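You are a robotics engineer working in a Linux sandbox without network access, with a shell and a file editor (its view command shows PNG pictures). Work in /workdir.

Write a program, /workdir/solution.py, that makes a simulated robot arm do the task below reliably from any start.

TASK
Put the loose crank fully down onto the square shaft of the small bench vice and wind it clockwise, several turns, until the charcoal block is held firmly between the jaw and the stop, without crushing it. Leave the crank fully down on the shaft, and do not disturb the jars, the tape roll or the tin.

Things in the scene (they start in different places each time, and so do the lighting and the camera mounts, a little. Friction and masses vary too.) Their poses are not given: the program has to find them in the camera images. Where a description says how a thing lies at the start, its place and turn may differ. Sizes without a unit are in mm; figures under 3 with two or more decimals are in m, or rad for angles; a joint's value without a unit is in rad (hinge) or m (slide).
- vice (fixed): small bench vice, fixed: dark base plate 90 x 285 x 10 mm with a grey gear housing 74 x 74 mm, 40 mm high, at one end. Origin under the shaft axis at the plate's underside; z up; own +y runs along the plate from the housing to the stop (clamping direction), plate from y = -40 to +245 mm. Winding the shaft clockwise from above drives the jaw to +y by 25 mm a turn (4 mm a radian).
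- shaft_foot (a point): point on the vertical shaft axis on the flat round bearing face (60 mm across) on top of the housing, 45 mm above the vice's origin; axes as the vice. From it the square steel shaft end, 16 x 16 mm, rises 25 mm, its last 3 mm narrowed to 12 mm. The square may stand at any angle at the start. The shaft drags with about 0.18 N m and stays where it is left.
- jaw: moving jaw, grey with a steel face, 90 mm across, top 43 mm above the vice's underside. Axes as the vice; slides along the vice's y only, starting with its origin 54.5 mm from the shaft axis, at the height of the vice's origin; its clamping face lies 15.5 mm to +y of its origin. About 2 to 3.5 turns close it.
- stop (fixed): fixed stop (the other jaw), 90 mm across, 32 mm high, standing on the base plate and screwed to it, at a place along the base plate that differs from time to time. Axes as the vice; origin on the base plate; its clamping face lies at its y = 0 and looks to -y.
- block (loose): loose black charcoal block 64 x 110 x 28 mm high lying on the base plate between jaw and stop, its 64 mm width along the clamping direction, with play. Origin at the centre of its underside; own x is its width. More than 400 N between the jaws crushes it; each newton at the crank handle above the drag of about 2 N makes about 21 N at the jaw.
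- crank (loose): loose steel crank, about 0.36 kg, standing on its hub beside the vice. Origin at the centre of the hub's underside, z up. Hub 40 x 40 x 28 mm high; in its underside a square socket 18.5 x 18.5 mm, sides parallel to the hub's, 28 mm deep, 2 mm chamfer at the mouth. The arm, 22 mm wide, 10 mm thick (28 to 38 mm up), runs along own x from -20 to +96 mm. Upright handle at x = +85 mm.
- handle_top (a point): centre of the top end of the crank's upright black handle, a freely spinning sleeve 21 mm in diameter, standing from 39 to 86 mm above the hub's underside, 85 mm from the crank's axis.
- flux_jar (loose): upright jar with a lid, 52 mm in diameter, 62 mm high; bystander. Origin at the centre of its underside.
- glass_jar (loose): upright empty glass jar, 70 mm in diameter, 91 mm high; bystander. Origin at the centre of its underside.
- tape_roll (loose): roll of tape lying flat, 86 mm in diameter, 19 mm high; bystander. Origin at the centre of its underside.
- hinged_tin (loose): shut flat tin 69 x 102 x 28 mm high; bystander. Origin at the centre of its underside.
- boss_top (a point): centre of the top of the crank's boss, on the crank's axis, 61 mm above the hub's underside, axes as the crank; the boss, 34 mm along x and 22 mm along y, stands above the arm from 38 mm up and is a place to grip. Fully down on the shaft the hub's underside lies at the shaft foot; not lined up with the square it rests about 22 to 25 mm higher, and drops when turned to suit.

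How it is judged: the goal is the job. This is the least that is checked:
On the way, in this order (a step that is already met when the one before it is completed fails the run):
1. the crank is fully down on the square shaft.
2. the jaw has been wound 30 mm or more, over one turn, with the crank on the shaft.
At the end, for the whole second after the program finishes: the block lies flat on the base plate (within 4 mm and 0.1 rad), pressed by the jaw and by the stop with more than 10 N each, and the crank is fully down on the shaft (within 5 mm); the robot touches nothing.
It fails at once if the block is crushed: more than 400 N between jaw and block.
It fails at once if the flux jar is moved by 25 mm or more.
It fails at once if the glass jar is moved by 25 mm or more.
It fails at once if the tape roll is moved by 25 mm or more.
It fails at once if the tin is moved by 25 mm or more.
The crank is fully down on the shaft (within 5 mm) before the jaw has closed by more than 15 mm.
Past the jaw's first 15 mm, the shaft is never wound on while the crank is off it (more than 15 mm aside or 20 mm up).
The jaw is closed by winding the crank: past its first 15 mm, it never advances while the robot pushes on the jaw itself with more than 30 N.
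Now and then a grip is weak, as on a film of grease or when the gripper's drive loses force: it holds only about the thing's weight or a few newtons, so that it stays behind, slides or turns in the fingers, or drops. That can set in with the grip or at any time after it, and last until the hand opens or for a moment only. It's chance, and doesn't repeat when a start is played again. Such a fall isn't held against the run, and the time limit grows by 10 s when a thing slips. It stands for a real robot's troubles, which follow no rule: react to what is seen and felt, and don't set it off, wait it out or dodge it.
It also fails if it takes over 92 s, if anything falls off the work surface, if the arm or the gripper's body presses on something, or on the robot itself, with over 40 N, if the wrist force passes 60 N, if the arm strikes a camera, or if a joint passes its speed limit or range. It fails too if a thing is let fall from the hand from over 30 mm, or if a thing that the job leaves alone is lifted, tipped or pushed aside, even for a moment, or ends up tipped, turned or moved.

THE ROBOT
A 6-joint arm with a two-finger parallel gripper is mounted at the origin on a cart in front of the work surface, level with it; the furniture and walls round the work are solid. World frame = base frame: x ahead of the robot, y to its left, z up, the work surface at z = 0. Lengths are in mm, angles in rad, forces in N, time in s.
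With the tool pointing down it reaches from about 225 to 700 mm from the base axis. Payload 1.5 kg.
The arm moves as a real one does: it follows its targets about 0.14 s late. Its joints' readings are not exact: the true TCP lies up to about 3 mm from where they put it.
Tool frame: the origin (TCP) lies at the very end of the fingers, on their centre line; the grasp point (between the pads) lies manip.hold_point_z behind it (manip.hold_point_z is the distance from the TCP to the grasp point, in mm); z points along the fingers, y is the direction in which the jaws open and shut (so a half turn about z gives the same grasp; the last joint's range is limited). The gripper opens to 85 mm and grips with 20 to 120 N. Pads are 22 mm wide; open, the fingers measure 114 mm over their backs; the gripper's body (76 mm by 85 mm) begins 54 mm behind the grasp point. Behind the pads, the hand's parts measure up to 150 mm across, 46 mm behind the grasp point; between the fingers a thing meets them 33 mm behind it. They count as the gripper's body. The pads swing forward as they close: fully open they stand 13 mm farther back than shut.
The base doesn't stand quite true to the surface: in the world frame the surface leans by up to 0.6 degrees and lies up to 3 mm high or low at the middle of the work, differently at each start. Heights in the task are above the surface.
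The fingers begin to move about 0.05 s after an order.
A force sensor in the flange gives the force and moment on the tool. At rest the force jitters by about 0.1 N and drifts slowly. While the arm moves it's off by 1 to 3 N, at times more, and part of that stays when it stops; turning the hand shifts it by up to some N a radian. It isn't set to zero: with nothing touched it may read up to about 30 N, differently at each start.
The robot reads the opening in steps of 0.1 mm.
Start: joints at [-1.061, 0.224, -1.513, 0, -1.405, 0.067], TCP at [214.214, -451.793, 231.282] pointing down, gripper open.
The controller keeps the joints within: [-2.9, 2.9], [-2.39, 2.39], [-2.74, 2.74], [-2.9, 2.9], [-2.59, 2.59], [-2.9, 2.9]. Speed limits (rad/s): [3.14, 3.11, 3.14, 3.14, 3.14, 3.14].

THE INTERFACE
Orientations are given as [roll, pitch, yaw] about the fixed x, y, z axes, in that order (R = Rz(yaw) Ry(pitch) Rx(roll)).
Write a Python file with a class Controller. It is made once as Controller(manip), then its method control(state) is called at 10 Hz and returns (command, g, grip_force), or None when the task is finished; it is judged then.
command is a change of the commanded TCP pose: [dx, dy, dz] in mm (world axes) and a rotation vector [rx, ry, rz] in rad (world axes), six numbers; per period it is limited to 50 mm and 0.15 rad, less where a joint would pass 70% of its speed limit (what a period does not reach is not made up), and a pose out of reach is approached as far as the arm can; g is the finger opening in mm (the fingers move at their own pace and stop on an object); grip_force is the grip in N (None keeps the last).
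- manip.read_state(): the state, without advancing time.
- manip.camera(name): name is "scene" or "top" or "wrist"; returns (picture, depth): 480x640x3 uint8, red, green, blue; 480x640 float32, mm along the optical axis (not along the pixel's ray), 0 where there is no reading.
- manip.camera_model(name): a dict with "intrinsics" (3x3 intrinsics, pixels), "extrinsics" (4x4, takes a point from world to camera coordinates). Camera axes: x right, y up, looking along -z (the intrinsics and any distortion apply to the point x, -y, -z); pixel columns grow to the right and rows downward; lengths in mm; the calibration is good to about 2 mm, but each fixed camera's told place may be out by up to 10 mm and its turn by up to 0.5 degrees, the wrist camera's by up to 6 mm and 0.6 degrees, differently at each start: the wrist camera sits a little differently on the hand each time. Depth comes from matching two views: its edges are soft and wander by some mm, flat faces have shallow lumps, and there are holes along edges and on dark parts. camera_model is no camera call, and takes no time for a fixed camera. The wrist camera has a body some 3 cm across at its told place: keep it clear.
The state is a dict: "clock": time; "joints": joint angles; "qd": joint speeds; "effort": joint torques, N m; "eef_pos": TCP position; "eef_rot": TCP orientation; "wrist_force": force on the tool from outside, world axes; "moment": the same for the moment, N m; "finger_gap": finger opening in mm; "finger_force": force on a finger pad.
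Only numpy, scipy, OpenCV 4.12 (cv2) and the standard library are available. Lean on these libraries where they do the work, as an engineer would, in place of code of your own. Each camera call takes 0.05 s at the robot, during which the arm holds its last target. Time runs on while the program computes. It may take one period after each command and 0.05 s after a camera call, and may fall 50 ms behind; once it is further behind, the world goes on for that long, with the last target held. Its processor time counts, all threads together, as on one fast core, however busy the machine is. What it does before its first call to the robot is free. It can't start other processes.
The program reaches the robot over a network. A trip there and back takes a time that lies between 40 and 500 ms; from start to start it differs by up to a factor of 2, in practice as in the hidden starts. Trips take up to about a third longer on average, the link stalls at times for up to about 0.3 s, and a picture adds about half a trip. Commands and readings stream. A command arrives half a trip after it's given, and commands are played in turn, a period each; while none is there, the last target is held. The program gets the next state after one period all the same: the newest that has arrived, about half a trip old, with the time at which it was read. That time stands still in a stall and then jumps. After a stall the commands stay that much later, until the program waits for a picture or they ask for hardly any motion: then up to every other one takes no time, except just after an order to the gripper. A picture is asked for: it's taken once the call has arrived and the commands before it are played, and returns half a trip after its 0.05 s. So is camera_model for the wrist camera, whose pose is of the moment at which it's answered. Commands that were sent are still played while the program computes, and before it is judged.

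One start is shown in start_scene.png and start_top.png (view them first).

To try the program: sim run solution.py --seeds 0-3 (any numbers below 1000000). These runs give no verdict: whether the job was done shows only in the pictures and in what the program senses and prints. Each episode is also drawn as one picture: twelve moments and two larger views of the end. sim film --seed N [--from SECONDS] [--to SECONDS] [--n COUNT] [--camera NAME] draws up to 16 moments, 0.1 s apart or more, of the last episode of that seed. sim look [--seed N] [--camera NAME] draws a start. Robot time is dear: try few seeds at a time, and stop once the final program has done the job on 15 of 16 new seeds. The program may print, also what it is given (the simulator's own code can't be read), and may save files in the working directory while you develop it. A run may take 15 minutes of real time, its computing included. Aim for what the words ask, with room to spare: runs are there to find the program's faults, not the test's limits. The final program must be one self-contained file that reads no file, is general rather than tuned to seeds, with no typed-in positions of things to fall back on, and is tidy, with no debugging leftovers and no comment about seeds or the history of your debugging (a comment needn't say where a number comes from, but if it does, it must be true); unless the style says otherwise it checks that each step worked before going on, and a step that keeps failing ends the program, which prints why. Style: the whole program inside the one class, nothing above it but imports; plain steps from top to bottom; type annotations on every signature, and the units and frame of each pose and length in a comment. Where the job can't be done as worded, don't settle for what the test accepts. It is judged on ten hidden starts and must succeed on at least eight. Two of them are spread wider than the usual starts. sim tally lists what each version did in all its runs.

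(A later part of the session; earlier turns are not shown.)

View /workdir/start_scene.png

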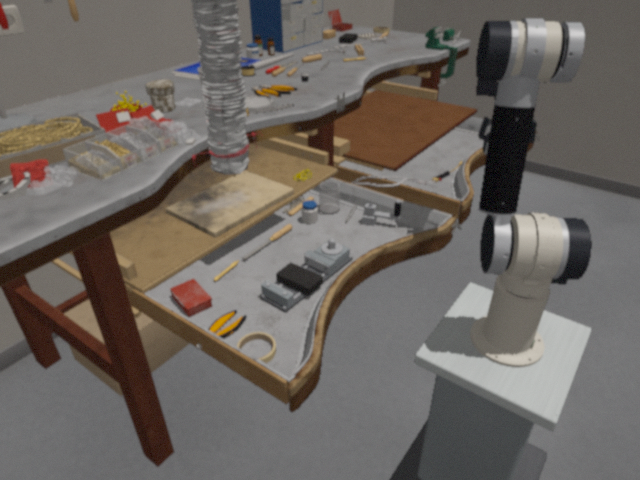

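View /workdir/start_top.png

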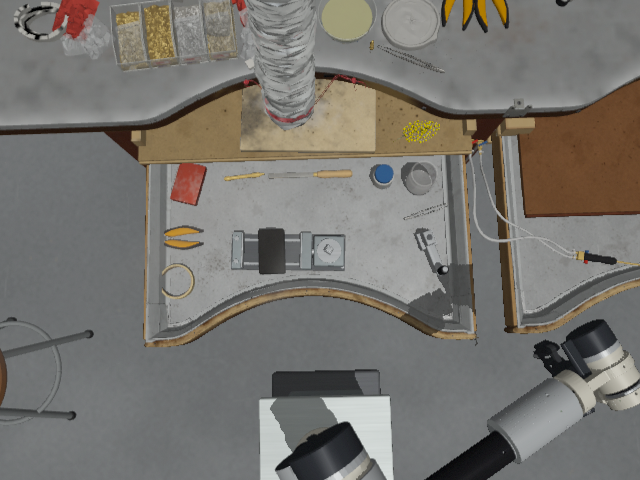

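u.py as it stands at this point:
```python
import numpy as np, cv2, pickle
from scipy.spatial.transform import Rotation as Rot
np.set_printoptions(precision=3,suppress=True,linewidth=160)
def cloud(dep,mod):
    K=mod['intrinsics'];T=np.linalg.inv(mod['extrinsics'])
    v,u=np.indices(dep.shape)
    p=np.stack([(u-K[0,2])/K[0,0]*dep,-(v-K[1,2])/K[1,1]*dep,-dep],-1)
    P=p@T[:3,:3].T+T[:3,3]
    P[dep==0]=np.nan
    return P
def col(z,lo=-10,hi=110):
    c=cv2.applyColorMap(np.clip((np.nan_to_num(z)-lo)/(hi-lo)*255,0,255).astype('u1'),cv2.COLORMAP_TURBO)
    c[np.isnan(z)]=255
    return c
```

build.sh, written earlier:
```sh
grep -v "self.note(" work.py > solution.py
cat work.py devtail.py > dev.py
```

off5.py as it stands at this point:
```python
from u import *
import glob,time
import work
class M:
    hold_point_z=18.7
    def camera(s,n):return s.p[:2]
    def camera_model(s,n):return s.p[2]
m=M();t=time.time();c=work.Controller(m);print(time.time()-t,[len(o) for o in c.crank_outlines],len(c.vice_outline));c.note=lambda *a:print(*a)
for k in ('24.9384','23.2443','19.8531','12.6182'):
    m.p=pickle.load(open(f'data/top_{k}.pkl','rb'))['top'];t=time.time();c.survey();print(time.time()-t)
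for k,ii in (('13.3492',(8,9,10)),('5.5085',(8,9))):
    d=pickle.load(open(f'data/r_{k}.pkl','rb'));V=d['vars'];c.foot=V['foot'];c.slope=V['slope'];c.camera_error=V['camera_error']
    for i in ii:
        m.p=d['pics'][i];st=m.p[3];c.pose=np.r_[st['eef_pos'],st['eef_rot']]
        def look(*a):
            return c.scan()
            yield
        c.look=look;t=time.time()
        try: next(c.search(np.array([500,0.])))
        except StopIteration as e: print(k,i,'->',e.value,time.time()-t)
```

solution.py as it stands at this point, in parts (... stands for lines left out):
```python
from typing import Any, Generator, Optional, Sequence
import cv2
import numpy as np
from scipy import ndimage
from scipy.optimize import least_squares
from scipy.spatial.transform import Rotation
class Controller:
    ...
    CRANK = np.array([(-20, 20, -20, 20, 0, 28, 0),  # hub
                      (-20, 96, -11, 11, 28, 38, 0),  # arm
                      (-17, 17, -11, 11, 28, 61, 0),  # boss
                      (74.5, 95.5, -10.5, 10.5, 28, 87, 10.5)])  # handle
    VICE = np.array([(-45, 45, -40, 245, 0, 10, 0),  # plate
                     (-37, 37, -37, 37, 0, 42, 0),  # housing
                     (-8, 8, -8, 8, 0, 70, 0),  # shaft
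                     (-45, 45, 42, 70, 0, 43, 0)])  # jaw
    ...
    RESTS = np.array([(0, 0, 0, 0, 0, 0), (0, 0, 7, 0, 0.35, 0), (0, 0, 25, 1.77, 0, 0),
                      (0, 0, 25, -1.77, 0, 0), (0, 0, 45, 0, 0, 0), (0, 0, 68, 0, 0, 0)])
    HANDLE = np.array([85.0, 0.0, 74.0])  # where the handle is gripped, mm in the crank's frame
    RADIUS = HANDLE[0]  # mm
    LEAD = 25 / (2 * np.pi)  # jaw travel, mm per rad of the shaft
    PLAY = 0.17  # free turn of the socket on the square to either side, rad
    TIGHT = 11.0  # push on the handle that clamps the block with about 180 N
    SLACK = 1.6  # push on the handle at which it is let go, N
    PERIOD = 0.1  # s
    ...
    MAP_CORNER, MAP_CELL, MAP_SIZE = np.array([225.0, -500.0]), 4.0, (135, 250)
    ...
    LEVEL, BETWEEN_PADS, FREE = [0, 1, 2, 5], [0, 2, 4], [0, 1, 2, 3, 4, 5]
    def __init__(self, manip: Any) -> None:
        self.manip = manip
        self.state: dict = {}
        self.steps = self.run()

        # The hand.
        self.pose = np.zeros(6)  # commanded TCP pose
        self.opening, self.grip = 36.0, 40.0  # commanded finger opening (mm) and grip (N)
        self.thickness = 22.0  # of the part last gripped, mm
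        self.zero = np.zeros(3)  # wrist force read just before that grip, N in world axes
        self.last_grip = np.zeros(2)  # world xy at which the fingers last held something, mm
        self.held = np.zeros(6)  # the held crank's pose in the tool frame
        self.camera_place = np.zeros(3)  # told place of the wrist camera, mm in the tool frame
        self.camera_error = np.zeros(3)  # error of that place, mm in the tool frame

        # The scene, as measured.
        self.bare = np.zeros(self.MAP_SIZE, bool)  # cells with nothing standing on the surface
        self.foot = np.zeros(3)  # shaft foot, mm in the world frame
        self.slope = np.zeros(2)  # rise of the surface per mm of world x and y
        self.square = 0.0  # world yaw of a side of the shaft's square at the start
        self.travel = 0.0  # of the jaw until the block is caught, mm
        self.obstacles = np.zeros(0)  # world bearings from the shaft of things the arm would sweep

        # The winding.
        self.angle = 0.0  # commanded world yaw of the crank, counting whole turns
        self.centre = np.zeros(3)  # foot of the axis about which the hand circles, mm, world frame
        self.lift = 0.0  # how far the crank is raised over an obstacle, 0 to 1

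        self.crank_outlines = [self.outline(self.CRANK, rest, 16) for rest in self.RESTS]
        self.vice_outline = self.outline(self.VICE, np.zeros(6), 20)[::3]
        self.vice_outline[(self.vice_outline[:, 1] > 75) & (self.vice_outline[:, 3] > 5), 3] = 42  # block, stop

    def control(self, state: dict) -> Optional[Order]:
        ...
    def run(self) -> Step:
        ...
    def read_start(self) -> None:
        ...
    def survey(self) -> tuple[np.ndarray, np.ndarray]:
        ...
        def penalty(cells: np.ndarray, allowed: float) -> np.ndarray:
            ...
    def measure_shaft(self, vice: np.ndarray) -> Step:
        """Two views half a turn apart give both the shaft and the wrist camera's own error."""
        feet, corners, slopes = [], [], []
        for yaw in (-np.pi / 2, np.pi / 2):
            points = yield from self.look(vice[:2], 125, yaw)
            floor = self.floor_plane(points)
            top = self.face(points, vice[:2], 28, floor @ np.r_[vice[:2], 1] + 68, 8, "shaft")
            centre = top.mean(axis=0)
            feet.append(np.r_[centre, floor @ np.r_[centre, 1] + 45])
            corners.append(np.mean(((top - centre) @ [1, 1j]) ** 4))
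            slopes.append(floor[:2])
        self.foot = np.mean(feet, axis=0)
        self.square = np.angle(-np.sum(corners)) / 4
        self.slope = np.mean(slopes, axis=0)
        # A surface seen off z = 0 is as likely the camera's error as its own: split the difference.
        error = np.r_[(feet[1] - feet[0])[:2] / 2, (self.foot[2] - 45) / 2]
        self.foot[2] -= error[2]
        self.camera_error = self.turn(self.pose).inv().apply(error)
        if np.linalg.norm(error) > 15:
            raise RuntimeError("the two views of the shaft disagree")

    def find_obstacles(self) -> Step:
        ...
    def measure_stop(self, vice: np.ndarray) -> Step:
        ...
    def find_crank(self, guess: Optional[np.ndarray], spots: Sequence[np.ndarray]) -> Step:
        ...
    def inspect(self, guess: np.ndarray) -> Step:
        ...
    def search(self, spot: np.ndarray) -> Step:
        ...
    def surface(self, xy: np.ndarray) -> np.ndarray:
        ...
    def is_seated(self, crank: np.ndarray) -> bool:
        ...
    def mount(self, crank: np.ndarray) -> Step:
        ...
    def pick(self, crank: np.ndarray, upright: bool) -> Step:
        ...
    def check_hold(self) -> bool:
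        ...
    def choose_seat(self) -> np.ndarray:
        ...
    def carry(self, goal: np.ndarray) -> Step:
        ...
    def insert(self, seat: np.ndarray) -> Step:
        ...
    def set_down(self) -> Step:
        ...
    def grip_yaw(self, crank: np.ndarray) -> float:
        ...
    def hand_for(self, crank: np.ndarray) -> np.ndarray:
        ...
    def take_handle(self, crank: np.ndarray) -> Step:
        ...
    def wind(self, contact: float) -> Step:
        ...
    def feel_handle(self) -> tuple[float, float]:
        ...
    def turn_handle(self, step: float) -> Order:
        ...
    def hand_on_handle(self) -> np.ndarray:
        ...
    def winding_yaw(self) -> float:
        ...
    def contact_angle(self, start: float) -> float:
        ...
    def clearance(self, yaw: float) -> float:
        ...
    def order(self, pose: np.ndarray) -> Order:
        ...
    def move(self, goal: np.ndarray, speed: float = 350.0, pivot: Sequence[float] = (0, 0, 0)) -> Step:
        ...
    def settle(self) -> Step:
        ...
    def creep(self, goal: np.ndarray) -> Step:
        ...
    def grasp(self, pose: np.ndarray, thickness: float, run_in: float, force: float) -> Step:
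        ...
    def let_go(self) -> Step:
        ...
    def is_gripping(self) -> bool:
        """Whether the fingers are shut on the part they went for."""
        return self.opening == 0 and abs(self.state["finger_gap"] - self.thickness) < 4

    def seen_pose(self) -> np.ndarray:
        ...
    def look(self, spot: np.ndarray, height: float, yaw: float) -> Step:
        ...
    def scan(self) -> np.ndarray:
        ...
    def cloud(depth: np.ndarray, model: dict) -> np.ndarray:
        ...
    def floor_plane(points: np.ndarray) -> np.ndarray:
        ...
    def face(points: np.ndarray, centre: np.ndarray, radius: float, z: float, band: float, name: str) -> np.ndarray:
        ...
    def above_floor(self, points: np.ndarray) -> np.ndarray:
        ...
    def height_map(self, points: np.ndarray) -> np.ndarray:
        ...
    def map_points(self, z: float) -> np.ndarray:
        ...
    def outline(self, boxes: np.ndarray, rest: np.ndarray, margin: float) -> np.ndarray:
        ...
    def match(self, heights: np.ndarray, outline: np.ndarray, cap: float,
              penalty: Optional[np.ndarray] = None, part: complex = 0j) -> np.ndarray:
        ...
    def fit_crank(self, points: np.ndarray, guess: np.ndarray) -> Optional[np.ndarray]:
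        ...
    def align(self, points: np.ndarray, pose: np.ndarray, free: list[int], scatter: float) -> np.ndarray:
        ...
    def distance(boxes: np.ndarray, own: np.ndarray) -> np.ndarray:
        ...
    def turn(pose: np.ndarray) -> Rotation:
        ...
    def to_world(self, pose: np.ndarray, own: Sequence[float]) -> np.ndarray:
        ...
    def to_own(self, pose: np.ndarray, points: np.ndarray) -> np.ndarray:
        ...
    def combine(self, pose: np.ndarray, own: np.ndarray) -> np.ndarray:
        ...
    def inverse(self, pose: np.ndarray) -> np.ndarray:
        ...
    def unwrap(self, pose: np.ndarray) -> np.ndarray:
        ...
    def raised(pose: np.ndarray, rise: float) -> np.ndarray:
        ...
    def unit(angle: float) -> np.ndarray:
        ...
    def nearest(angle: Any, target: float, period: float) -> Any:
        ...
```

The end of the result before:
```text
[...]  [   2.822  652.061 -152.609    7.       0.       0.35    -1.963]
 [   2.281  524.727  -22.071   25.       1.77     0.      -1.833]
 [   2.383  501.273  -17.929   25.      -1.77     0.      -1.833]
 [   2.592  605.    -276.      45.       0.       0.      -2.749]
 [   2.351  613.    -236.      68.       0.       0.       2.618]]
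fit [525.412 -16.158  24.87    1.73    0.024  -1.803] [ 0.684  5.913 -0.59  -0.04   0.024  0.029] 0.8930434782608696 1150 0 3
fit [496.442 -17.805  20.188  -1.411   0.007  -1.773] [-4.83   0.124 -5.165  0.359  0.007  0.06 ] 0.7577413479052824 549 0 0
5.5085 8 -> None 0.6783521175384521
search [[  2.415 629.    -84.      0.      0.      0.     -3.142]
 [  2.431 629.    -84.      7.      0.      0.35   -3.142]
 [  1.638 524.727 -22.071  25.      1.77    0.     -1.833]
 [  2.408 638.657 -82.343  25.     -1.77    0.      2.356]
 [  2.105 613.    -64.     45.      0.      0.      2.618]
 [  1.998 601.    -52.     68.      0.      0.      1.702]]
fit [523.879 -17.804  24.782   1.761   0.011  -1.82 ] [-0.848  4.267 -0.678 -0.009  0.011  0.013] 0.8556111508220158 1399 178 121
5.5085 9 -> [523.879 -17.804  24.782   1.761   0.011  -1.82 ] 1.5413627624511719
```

```bash
cd /workdir; for s in 20 35 44 50; do sim run dev.py --seeds $s | cut -c1-190; done
```

```text
seed 20: ran (51.8 s, 0.98 s of it while the program computed)
  peaks (forces smoothed over 0.04 s; joint_speed as a share of its limit): {'wrist_N': 18.92, 'joint_speed': 0.47}
  printed:
    0.00 survey [613. -96.   0.   0.   0.   0.] [ 473.    -292.      -1.047  637.    -200.       1.571  405.     392.       3.011]
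    8.08 obstacles 0 0 0
    9.53 vice [617.235 -86.254  46.611] 0.298 travel 57.176 [ 0.219  0.499 -1.611]
    11.80 fit [ 477.28  -292.904    3.045    0.       0.      -1.046] [  0.045 -10.649   0.309   0.      0.      0.001] 0.798 1907 557 154
    16.35 gripped 20.094 99.220 [-1.308  1.518 18.469]
    17.25 hold [ 0.327  0.165 -0.017] 1167 0.461
    19.94 hold [-0.279 -0.37   0.001] 1163 0.477
    22.30 hold [-0.137  0.145  0.002] 1158 0.480
    22.30 insert 0 2.243 [ 0.809 -0.023  2.088]
    22.76 opened [-1.689 -0.782 -0.946]
    24.76 fit [617.418 -86.105  47.285   0.      0.     -1.27 ] [0.183 0.15  0.674 0.    0.    0.003] 0.875 2277 630 167
    29.38 gripped 19.992 27.602 [-0.136  0.241  0.103]
    45.98 tight True -23.939 11.296
    Tight with 11.3 N on the handle, +1.5 mm from the jaw's expected stop.
    47.88 eased 17.923 1.482 [-4.047 -0.392  4.911]
    48.18 opened [-0.106 -0.247 -0.321]
    50.18 fit [616.766 -86.391  47.083   0.      0.    -15.907] [-0.469 -0.136  0.472  0.     0.     0.069] 0.831 2278 492 197
    Done: block clamped; the handle went back 6 mm when let go, and the hub is 0.5 mm from the shaft foot.
    key 24.9384 end 50.1833
seed 20 drawn, picture: /workdir/pics/film_47_20.png
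1 run
seed 35: ran (55.56 s, 0.9 s of it while the program computed)
  peaks (forces smoothed over 0.04 s; joint_speed as a share of its limit): {'wrist_N': 23.18, 'joint_speed': 0.51}
  printed:
    0.00 survey [540.512 -44.556   0.      0.      0.      0.131] [ 525.    -268.      -2.356  637.    -184.      -1.833  509.    -144.       0.916]
    8.05 obstacles 752 765 (np.float64(81.23947001046837), np.float64(45.62926167510486), np.float64(-1.9998137037639205), np.float64(-1.4383943928290766))
    Something stands in the sweep of the crank's arm: the arm will be lifted over it.
    9.62 vice [541.891 -44.004  44.462] -0.650 travel 55.561 [-3.553  0.755  0.538]
    11.69 fit [ 519.976 -269.766   -1.538    0.       0.      -2.288] [-6.403 -2.318 -0.539  0.     0.     0.068] 0.835 2052 550 134
    16.23 gripped 20.196 99.592 [-1.343  0.697 16.661]
    17.03 hold [-1.122 -0.65  -0.001] 1157 0.446
    20.09 hold [-0.411 -0.135  0.003] 1147 0.441
    22.66 hold [ 0.276  0.037 -0.003] 1143 0.441
    22.66 insert 0 0.122 [ 0.268 -0.45   0.03 ]
    23.12 opened [-0.014 -3.673 -0.253]
    27.03 fit [542.241 -44.392  44.279   0.      0.     -3.804] [ 0.351 -0.388 -0.183  0.     0.    -0.013] 0.828 2145 462 165
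    31.76 gripped 18.768 78.038 [-0.691  0.321  1.809]
    49.86 tight True -17.290 11.047
    Tight with 11.0 N on the handle, +1.0 mm from the jaw's expected stop.
    51.97 eased 17.837 1.291 [-1.256  0.516 -2.632]
    52.27 opened [-0.775 -0.044  0.026]
    53.96 fit [542.578 -44.856  44.275   0.      0.    -17.911] [ 0.687 -0.852 -0.187  0.     0.     0.066] 0.851 2211 555 141
    Done: block clamped; the handle went back 6 mm when let go, and the hub is -0.2 mm from the shaft foot.
    key 17.4276 end 53.9583
seed 35 drawn, picture: /workdir/pics/film_48_35.png
1 run
seed 44: ran (60.97 s, 0.86 s of it while the program computed)
  peaks (forces smoothed over 0.04 s; joint_speed as a share of its limit): {'wrist_N': 23.2, 'joint_speed': 0.48}
  printed:
    0.00 survey [580.512   3.444   0.      0.      0.      0.131] [ 425.    -284.       0.262  661.    -180.      -1.047  569.    -112.      -0.654]
    8.22 obstacles 778 782 (np.float64(82.18579874486954), np.float64(47.55966092052543), np.float64(-1.6419245482443847), np.float64(-1.102016114331484))
    Something stands in the sweep of the crank's arm: the arm will be lifted over it.
    9.87 vice [570.195  -2.985  45.266] -0.572 travel 78.500 [-1.025 -3.325 -0.266]
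    12.07 fit [ 410.983 -289.194    2.639    0.       0.       0.322] [-3.7    1.236 -0.351  0.     0.     0.06 ] 0.827 2014 409 157
    16.55 gripped 19.992 99.493 [-2.667  1.077 21.127]
    17.35 hold [0.174 1.313 0.023] 1409 0.426
    20.35 hold [-0.133 -0.565 -0.001] 1421 0.444
    23.15 hold [-0.483  0.355  0.011] 1435 0.459
    23.15 insert 0 3.019 [0.951 0.102 2.689]
    23.73 opened [-1.144 -2.05  -0.03 ]
    26.43 fit [571.018  -3.442  45.961   0.      0.      1.003] [ 0.823 -0.456  0.696  0.     0.     0.004] 0.876 2235 588 156
    31.31 gripped 18.564 78.022 [0.565 1.309 4.147]
    55.31 tight True -20.654 11.343
    Tight with 11.3 N on the handle, +1.4 mm from the jaw's expected stop.
    57.31 eased 21.193 1.478 [-0.063  1.507  0.845]
    57.61 opened [-0.103 -0.444 -0.453]
    59.31 fit [570.936  -2.889  45.924   0.      0.    -18.951] [0.741 0.096 0.658 0.    0.    0.043] 0.858 2303 657 178
    Done: block clamped; the handle went back 4 mm when let go, and the hub is 0.7 mm from the shaft foot.
    key 6.4466 end 59.3083
seed 44 drawn, picture: /workdir/pics/film_49_44.png
1 run
seed 50: ran (55.38 s, 0.86 s of it while the program computed)
  peaks (forces smoothed over 0.04 s; joint_speed as a share of its limit): {'wrist_N': 17.04, 'joint_speed': 0.49}
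  printed:
    0.00 survey [520.512  23.444   0.      0.      0.      0.131] [ 517.    -308.      -2.618  361.    -348.       0.     669.    -160.      -2.88 ]
    8.26 obstacles 0 0 0
    9.88 vice [529.549  30.096  44.53 ] 0.388 travel 73.188 [0.476 3.216 0.47 ]
    12.26 fit [ 523.722 -301.281   -1.683    0.       0.      -2.514] [-2.315  0.067 -0.322  0.     0.     0.104] 0.800 2052 552 127
    16.70 gripped 20.094 99.494 [-1.565  0.297 16.452]
    17.50 hold [ 0.137  0.121 -0.002] 1180 0.476
    20.37 hold [-0.085 -0.341 -0.001] 1183 0.459
    22.94 hold [-0.385  0.232  0.006] 1186 0.438
    22.94 insert 0 1.201 [ 0.579 -0.005  0.966]
    23.42 opened [ 4.031  4.242 -0.049]
    25.42 fit [530.005  29.792  44.512   0.      0.     -1.172] [ 0.456 -0.304 -0.018  0.     0.     0.011] 0.864 2196 608 134
    30.49 gripped 19.992 27.168 [-0.146  0.01   0.72 ]
    49.79 tight True -13.533 11.705
    Tight with 11.7 N on the handle, +1.0 mm from the jaw's expected stop.
    51.69 eased 19.529 0.843 [ 2.049 -1.304  3.787]
    51.99 opened [-0.043 -0.753 -0.162]
    53.69 fit [530.654  29.523  44.439   0.      0.    -19.717] [ 1.105 -0.573 -0.09   0.     0.     0.043] 0.868 2246 621 169
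    Done: block clamped; the handle went back 4 mm when let go, and the hub is -0.1 mm from the shaft foot.
    key 19.8531 end 53.6917
seed 50 drawn, picture: /workdir/pics/film_50_50.png
1 run
```

```bash
cd /workdir; grep "  w" data/r_6.4466.txt | awk '$NF!="0." ' | sed -n 12,45p | cut -c1-110; sim film --seed 44 --from 33 --to 36 --n 12 --camera scene; python3 -c "
from u import *
import work
for k in ('17.4276','6.4466'):
    d=pickle.load(open(f'data/r_{k}.pkl','rb'));V=d['vars'];print(V['foot'])
    for i,p in enumerate(d['pics']):
        if p[4]!='wrist':continue
        P=cloud(*p[1:3])-Rot.from_euler('xyz',p[3]['eef_rot']).apply(V['camera_error'])-V['foot']
        j=117*np.array([np.cos(V['obstacles'].mean()),np.sin(V['obstacles'].mean())])
        Q=P[(np.linalg.norm(P[...,:2]-j,axis=-1)<50)&(abs(P[...,2]-44)<4)]
        if len(Q)>100:
            A=np.c_[2*Q[:,:2],np.ones(len(Q))];c=np.linalg.lstsq(A,(Q[:,:2]**2).sum(1),rcond=None)[0];print(i,round(p[3]['clock']),len(Q),c[:2],np.sqrt(c[2]+c[:2]@c[:2]))
"
```

View /workdir/pics/film_49_44.png

```text
32.41   w [1604.852 1625.511    4.178    1.797    4.694    5.9     18.564   78.161    0.   ]
32.51   w [1593.852 1614.437    4.035    3.065    4.34     5.233   18.564   78.107    0.   ]
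32.61   w [1582.852 1603.202    3.107    5.081    2.913    7.931   18.564   78.215    0.   ]
32.71   w [1571.852 1592.165    2.547    2.219    2.206    7.523   18.564   78.266    0.   ]
32.81   w [1560.852 1581.45     3.486    3.248    2.657    7.991   18.564   78.44     0.   ]
32.91   w [1549.852 1570.616    2.577    1.326    2.23     8.422   18.564   78.424    0.15 ]
33.01   w [1543.616 1560.104    2.543    3.725    0.713    5.831   18.564   78.083    0.3  ]
33.11   w [1536.616 1550.474    2.572    4.09     0.085   -0.475   18.462   78.139    0.45 ]
33.21   w [1536.616 1542.597    3.118    4.355    0.198   -4.118   18.462   78.208    0.6  ]
33.31   w [1536.616 1535.596    1.69     0.168    2.331   -8.964   18.462   78.309    0.75 ]
33.41   w [1536.616 1532.872    1.422   -1.113    3.504  -10.166   18.462   78.494    0.9  ]
33.51   w [1529.616 1533.878   -0.043   -2.463    2.763   -5.606   18.462   78.955    1.   ]
33.61   w [1522.616 1533.082    0.162   -2.744    3.461   -5.344   18.462   79.032    1.   ]
33.71   w [1515.616 1528.303    1.82    -1.441    4.896   -6.806   18.462   78.745    1.   ]
33.81   w [1508.616 1523.675    2.517   -0.095    4.62    -7.656   18.462   78.644    1.   ]
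33.91   w [1501.616 1518.861    2.451    1.009    3.086   -7.793   18.462   78.647    1.   ]
34.01   w [1494.616 1510.748    1.941    1.055    2.3     -8.426   18.462   78.641    1.   ]
34.11   w [1487.616 1502.487    2.385    1.579    2.644   -8.569   18.462   78.632    1.   ]
34.21   w [1480.616 1494.696    2.938    2.127    3.48    -9.071   18.462   78.611    1.   ]
34.31   w [1473.616 1487.329    2.577    1.872    4.353   -9.961   18.462   78.647    1.   ]
34.41   w [1466.616 1480.19     2.922    2.479    5.333   -9.878   18.462   78.613    1.   ]
34.51   w [1459.616 1473.452    2.355    2.315    7.174   -9.783   18.462   78.625    1.   ]
34.61   w [1452.616 1466.937    2.023    2.674    9.072   -9.97    18.462   78.682    1.   ]
34.71   w [1445.616 1460.256    2.252    3.914   10.852   -9.858   18.462   78.634    1.   ]
34.81   w [1438.616 1453.872    1.78     4.492   11.659  -10.035   18.462   78.671    0.85 ]
34.91   w [1431.616 1447.711    1.855    3.796    6.06    -5.602   18.462   79.048    0.7  ]
35.01   w [1424.616 1439.918    3.362    5.205    3.834   -1.292   18.462   79.606    0.55 ]
35.11   w [1417.616 1433.228    2.543    2.935    0.171    4.957   18.462   80.286    0.4  ]
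35.21   w [1410.616 1426.083    2.462    2.4     -0.797    3.886   18.462   80.187    0.25 ]
35.31   w [1403.616 1418.741    3.175    2.08    -2.526    4.593   18.462   80.111    0.1  ]
35.41   w [1396.616 1411.032    3.642    2.017   -3.21     3.203   18.462   80.036    0.   ]
35.51   w [1388.116 1404.208    2.985    2.396   -1.84     3.076   18.462   79.985    0.   ]
35.61   w [1378.116 1397.82     2.571    2.882   -0.962    2.072   18.462   79.959    0.   ]
35.71   w [1367.116 1388.237    1.874    1.216   -1.446    2.404   18.462   79.998    0.   ]
picture: /workdir/pics/part_0_44.png
[541.891 -44.004  44.462]
2 7 1653 [ -15.409 -112.813] 29.875996828568713
3 8 618 [ -16.283 -113.022] 29.537399384623665
6 17 4272 [ -14.669 -115.98 ] 29.38299637427222
7 20 3523 [ -15.311 -113.611] 29.907404883394214
8 23 5912 [ -15.403 -113.687] 29.839567330135253
9 27 1794 [ -15.813 -112.318] 29.70945673544635
10 54 2260 [ -15.407 -113.118] 29.973745878940534
[570.195  -2.985  45.266]
2 7 1343 [  21.097 -113.218] 30.099615469539746
3 8 847 [  21.712 -114.376] 30.112837237154054
7 21 698 [  20.755 -112.008] 30.063796586895474
8 23 313 [  14.01  -110.541] 37.41304226135952
9 27 2070 [  21.221 -113.573] 30.322522419316556
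10 60 2196 [  21.027 -113.874] 30.290243788491292
```

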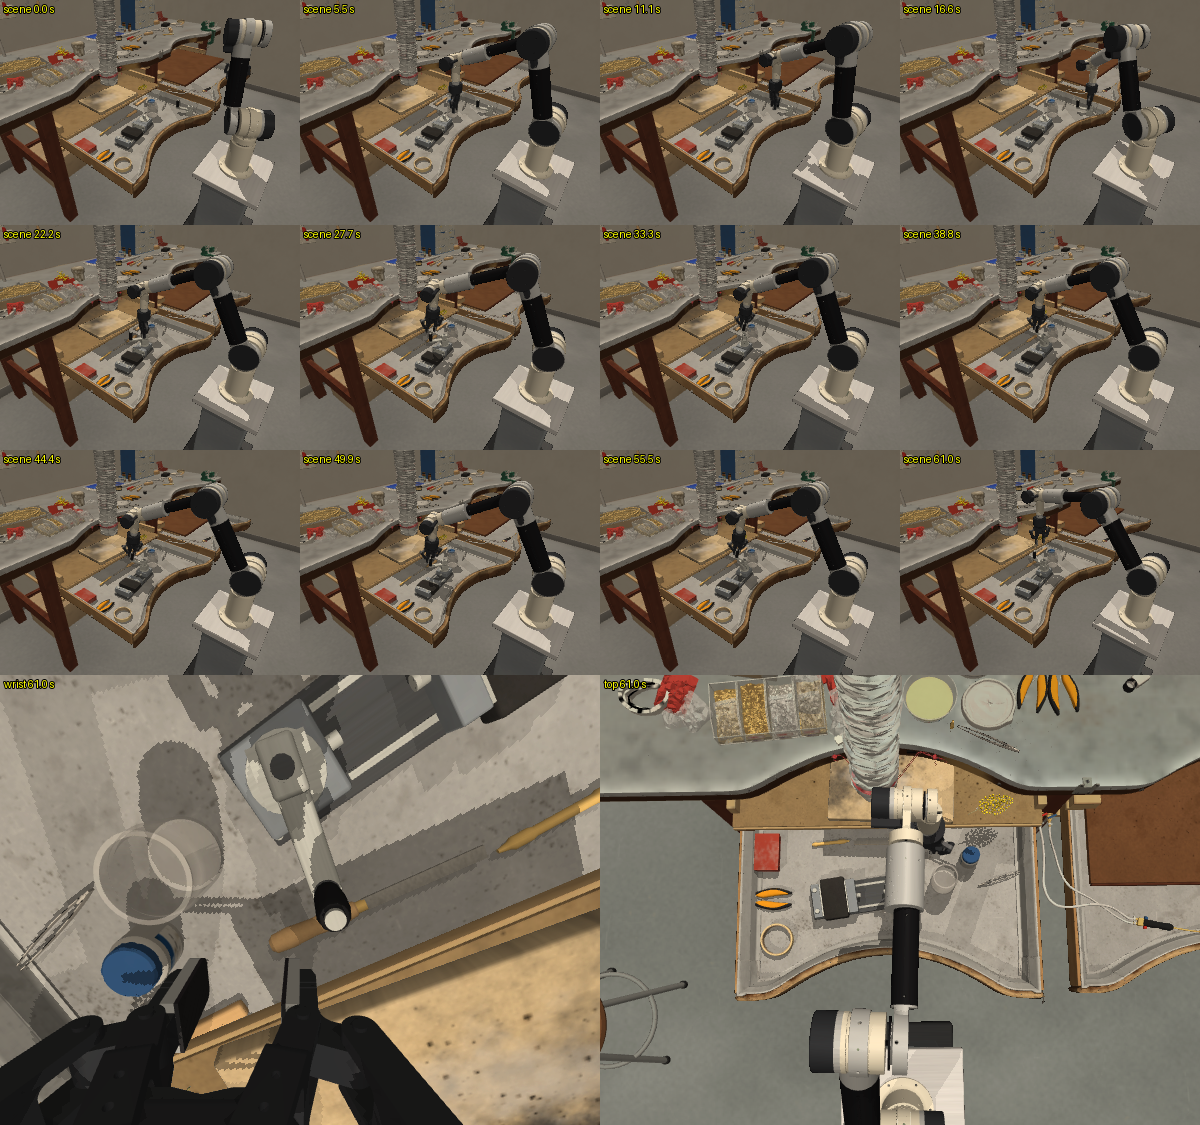

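```bash
cd /workdir; sed -i 's/return self.opening == 0 and abs(self.state\["finger_gap"\] - self.thickness) < 4/return self.opening == 0 and -5 < self.state["finger_gap"] - self.thickness < 3/' work.py; sh build.sh
cat > p1.py <<'E'

Logged=Controller
class Controller(Logged):
    def turn_handle(s,step):
        if s.lift==1 and s.clearance(s.angle)<0.05 and getattr(s,'n',0)<10 and s.state['clock']>getattr(s,'t',0)+2:
            s.n=getattr(s,'n',0)+1
            if s.n%5: return s.order(s.pose)
            s.t=s.state['clock']
            P=s.scan()[::2,::2].reshape(-1,3);g=np.r_[s.centre+[0,0,14],0,-.12,s.angle]
            for r in (8,4,3):
                own=s.to_own(g,P);near=P[(s.distance(s.CRANK,own)<r)&(own[:,0]<60)&(own[:,2]>25)];g=s.align(near,g,s.FREE,1)
            s.note('HOP',len(near),g[:3]-s.foot,g[3:5],'arm end underside',s.to_world(g,[85,0,28])[2]-s.foot[2]+45, s.state['wrist_force']-s.zero)
            return s.order(s.pose)
        return super().turn_handle(step)
    def run(s):
        yield from super().run()
        for i in range(20): yield s.order(s.pose)
        crank=yield from s.find_crank(np.r_[s.foot,0,0,s.angle],[])
        yield from s.take_handle(crank)
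        c=s.contact_angle(s.nearest(s.square,s.a0,np.pi/2))
        def ramp(tag,d,lim,n):
            for i in range(n):
                yield s.turn_handle(d);p,b=s.feel_handle();s.note('  P',tag,(s.angle-c)*85+b,p)
                if p>lim:break
        yield from ramp('A',-.5,9,60)
    def take_handle(s,c):
        if not hasattr(s,'a0'): s.a0=c[5]
        return (yield from super().take_handle(c))
E
cat work.py devtail.py p1.py > t1.py; sim run t1.py --seeds 35 | cut -c1-190 | tail -22; grep "  w" data/r_17.4276.txt | tail -22 | awk '{print $1,$4,$5,$6}'; grep "  e" data/r_17.4276.txt | awk '{print $4,$5}' | paste - - - -; grep "  P" data/r_17.4276.txt | awk '{print $4,$5}' | paste - - - -
```

```text
    11.57 fit [ 520.68  -270.498   -1.449    0.       0.      -2.293] [-5.843 -3.047 -0.483  0.     0.     0.063] 0.832 2027 534 124
    16.11 gripped 20.196 98.976 [2.068 0.68  9.259]
    16.91 hold [-3.1   -1.96   0.037] 1118 0.436
    19.88 hold [-0.326 -0.298  0.003] 1121 0.449
    22.44 hold [ 0.463  0.174 -0.004] 1123 0.437
    22.44 insert 0 0.113 [ 0.339 -0.369 -0.102]
    22.93 opened [-0.279 -3.352 -0.119]
    26.72 fit [542.66  -43.704  44.361   0.      0.      2.546] [ 0.625  0.303 -0.079  0.     0.     0.015] 0.824 2173 450 184
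    31.45 gripped 18.666 78.036 [-0.394  0.203  1.638]
    35.76 HOP 3419 [ 1.312 -0.839 12.883] [ 0.021 -0.153] arm end underside 98.500 [ 2.932 -2.619 -8.062]
    42.62 HOP 3425 [ 1.151 -1.468 13.191] [ 0.009 -0.138] arm end underside 97.613 [ 1.884  3.93  -9.975]
    51.48 tight True -23.734 12.254
    Tight with 12.3 N on the handle, +1.3 mm from the jaw's expected stop.
    53.48 eased 17.676 1.614 [-1.804  0.372 -3.457]
    53.78 opened [ 0.088  0.228 -0.6  ]
    55.48 fit [542.701 -44.895  44.183   0.      0.    -11.621] [ 0.665 -0.888 -0.257  0.     0.     0.079] 0.857 2201 574 149
    Done: block clamped; the handle went back 7 mm when let go, and the hub is -0.3 mm from the shaft foot.
    58.23 fit [542.63  -44.455  44.615   0.      0.    -11.623] [ 0.594 -0.447  0.175  0.     0.     0.077] 0.867 2227 573 164
    62.91 gripped 18.666 78.020 [0.019 0.722 2.687]
    key 17.4276 end 66.3167
seed 35 drawn, picture: /workdir/pics/film_51_35.png
1 run
49.38 4.842 7.379 2.148
49.48 3.242 5.789 2.033
49.58 1.642 4.201 2.241
49.67 0.042 2.609 2.518
49.77 1.02 1.917 0.691
49.88 -0.567 2.745 -0.219
49.98 -2.292 2.75 0.025
50.08 -3.752 3.286 -0.456
50.17 -5.343 2.664 -0.162
50.27 -6.937 2.22 0.197
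50.38 -8.536 2.257 -0.345
50.48 -10.092 3.034 -0.797
50.58 -11.46 3.985 -1.614
50.67 -12.879 5.38 -2.985
50.77 -14.338 5.444 -2.764
50.88 -15.71 6.64 -3.452
50.98 -17.056 7.213 -4.029
51.08 -18.518 8.52 -5.114
51.18 -19.851 9.202 -5.248
51.28 -21.194 10.685 -6.449
51.38 -22.538 10.863 -6.778
51.48 -23.734 12.254 -7.681
-25.095 11.896	-25.645 12.755	-25.643 12.612	-25.649 12.648
-25.657 12.580	-24.896 8.719	-23.669 7.335	-22.000 6.267
-20.576 6.013	-19.164 4.312	-17.919 3.852	-17.090 3.748
-16.491 3.528	-15.994 2.742	-15.453 2.847	-14.839 2.669
-13.479 1.806	-12.458 1.489		
-5.567 0.180	-5.568 0.263	-5.713 0.267	-5.737 0.163
-6.004 1.073	-6.627 1.204	-7.191 1.045	-7.801 1.161
-8.403 0.716	-9.043 1.160	-9.612 1.528	-10.189 1.303
-10.699 1.509	-11.231 2.559	-11.748 3.239	-12.164 4.150
-12.567 3.869	-13.010 4.724	-13.452 5.297	-13.935 5.092
-14.383 5.800	-14.802 5.680	-15.168 6.074	-15.579 6.203
-15.958 6.438	-16.360 6.428	-16.773 6.959	-17.210 7.609
-17.345 7.445	-17.998 7.893	-18.365 8.305	-18.777 8.144
-19.183 8.344	-19.601 9.068
```

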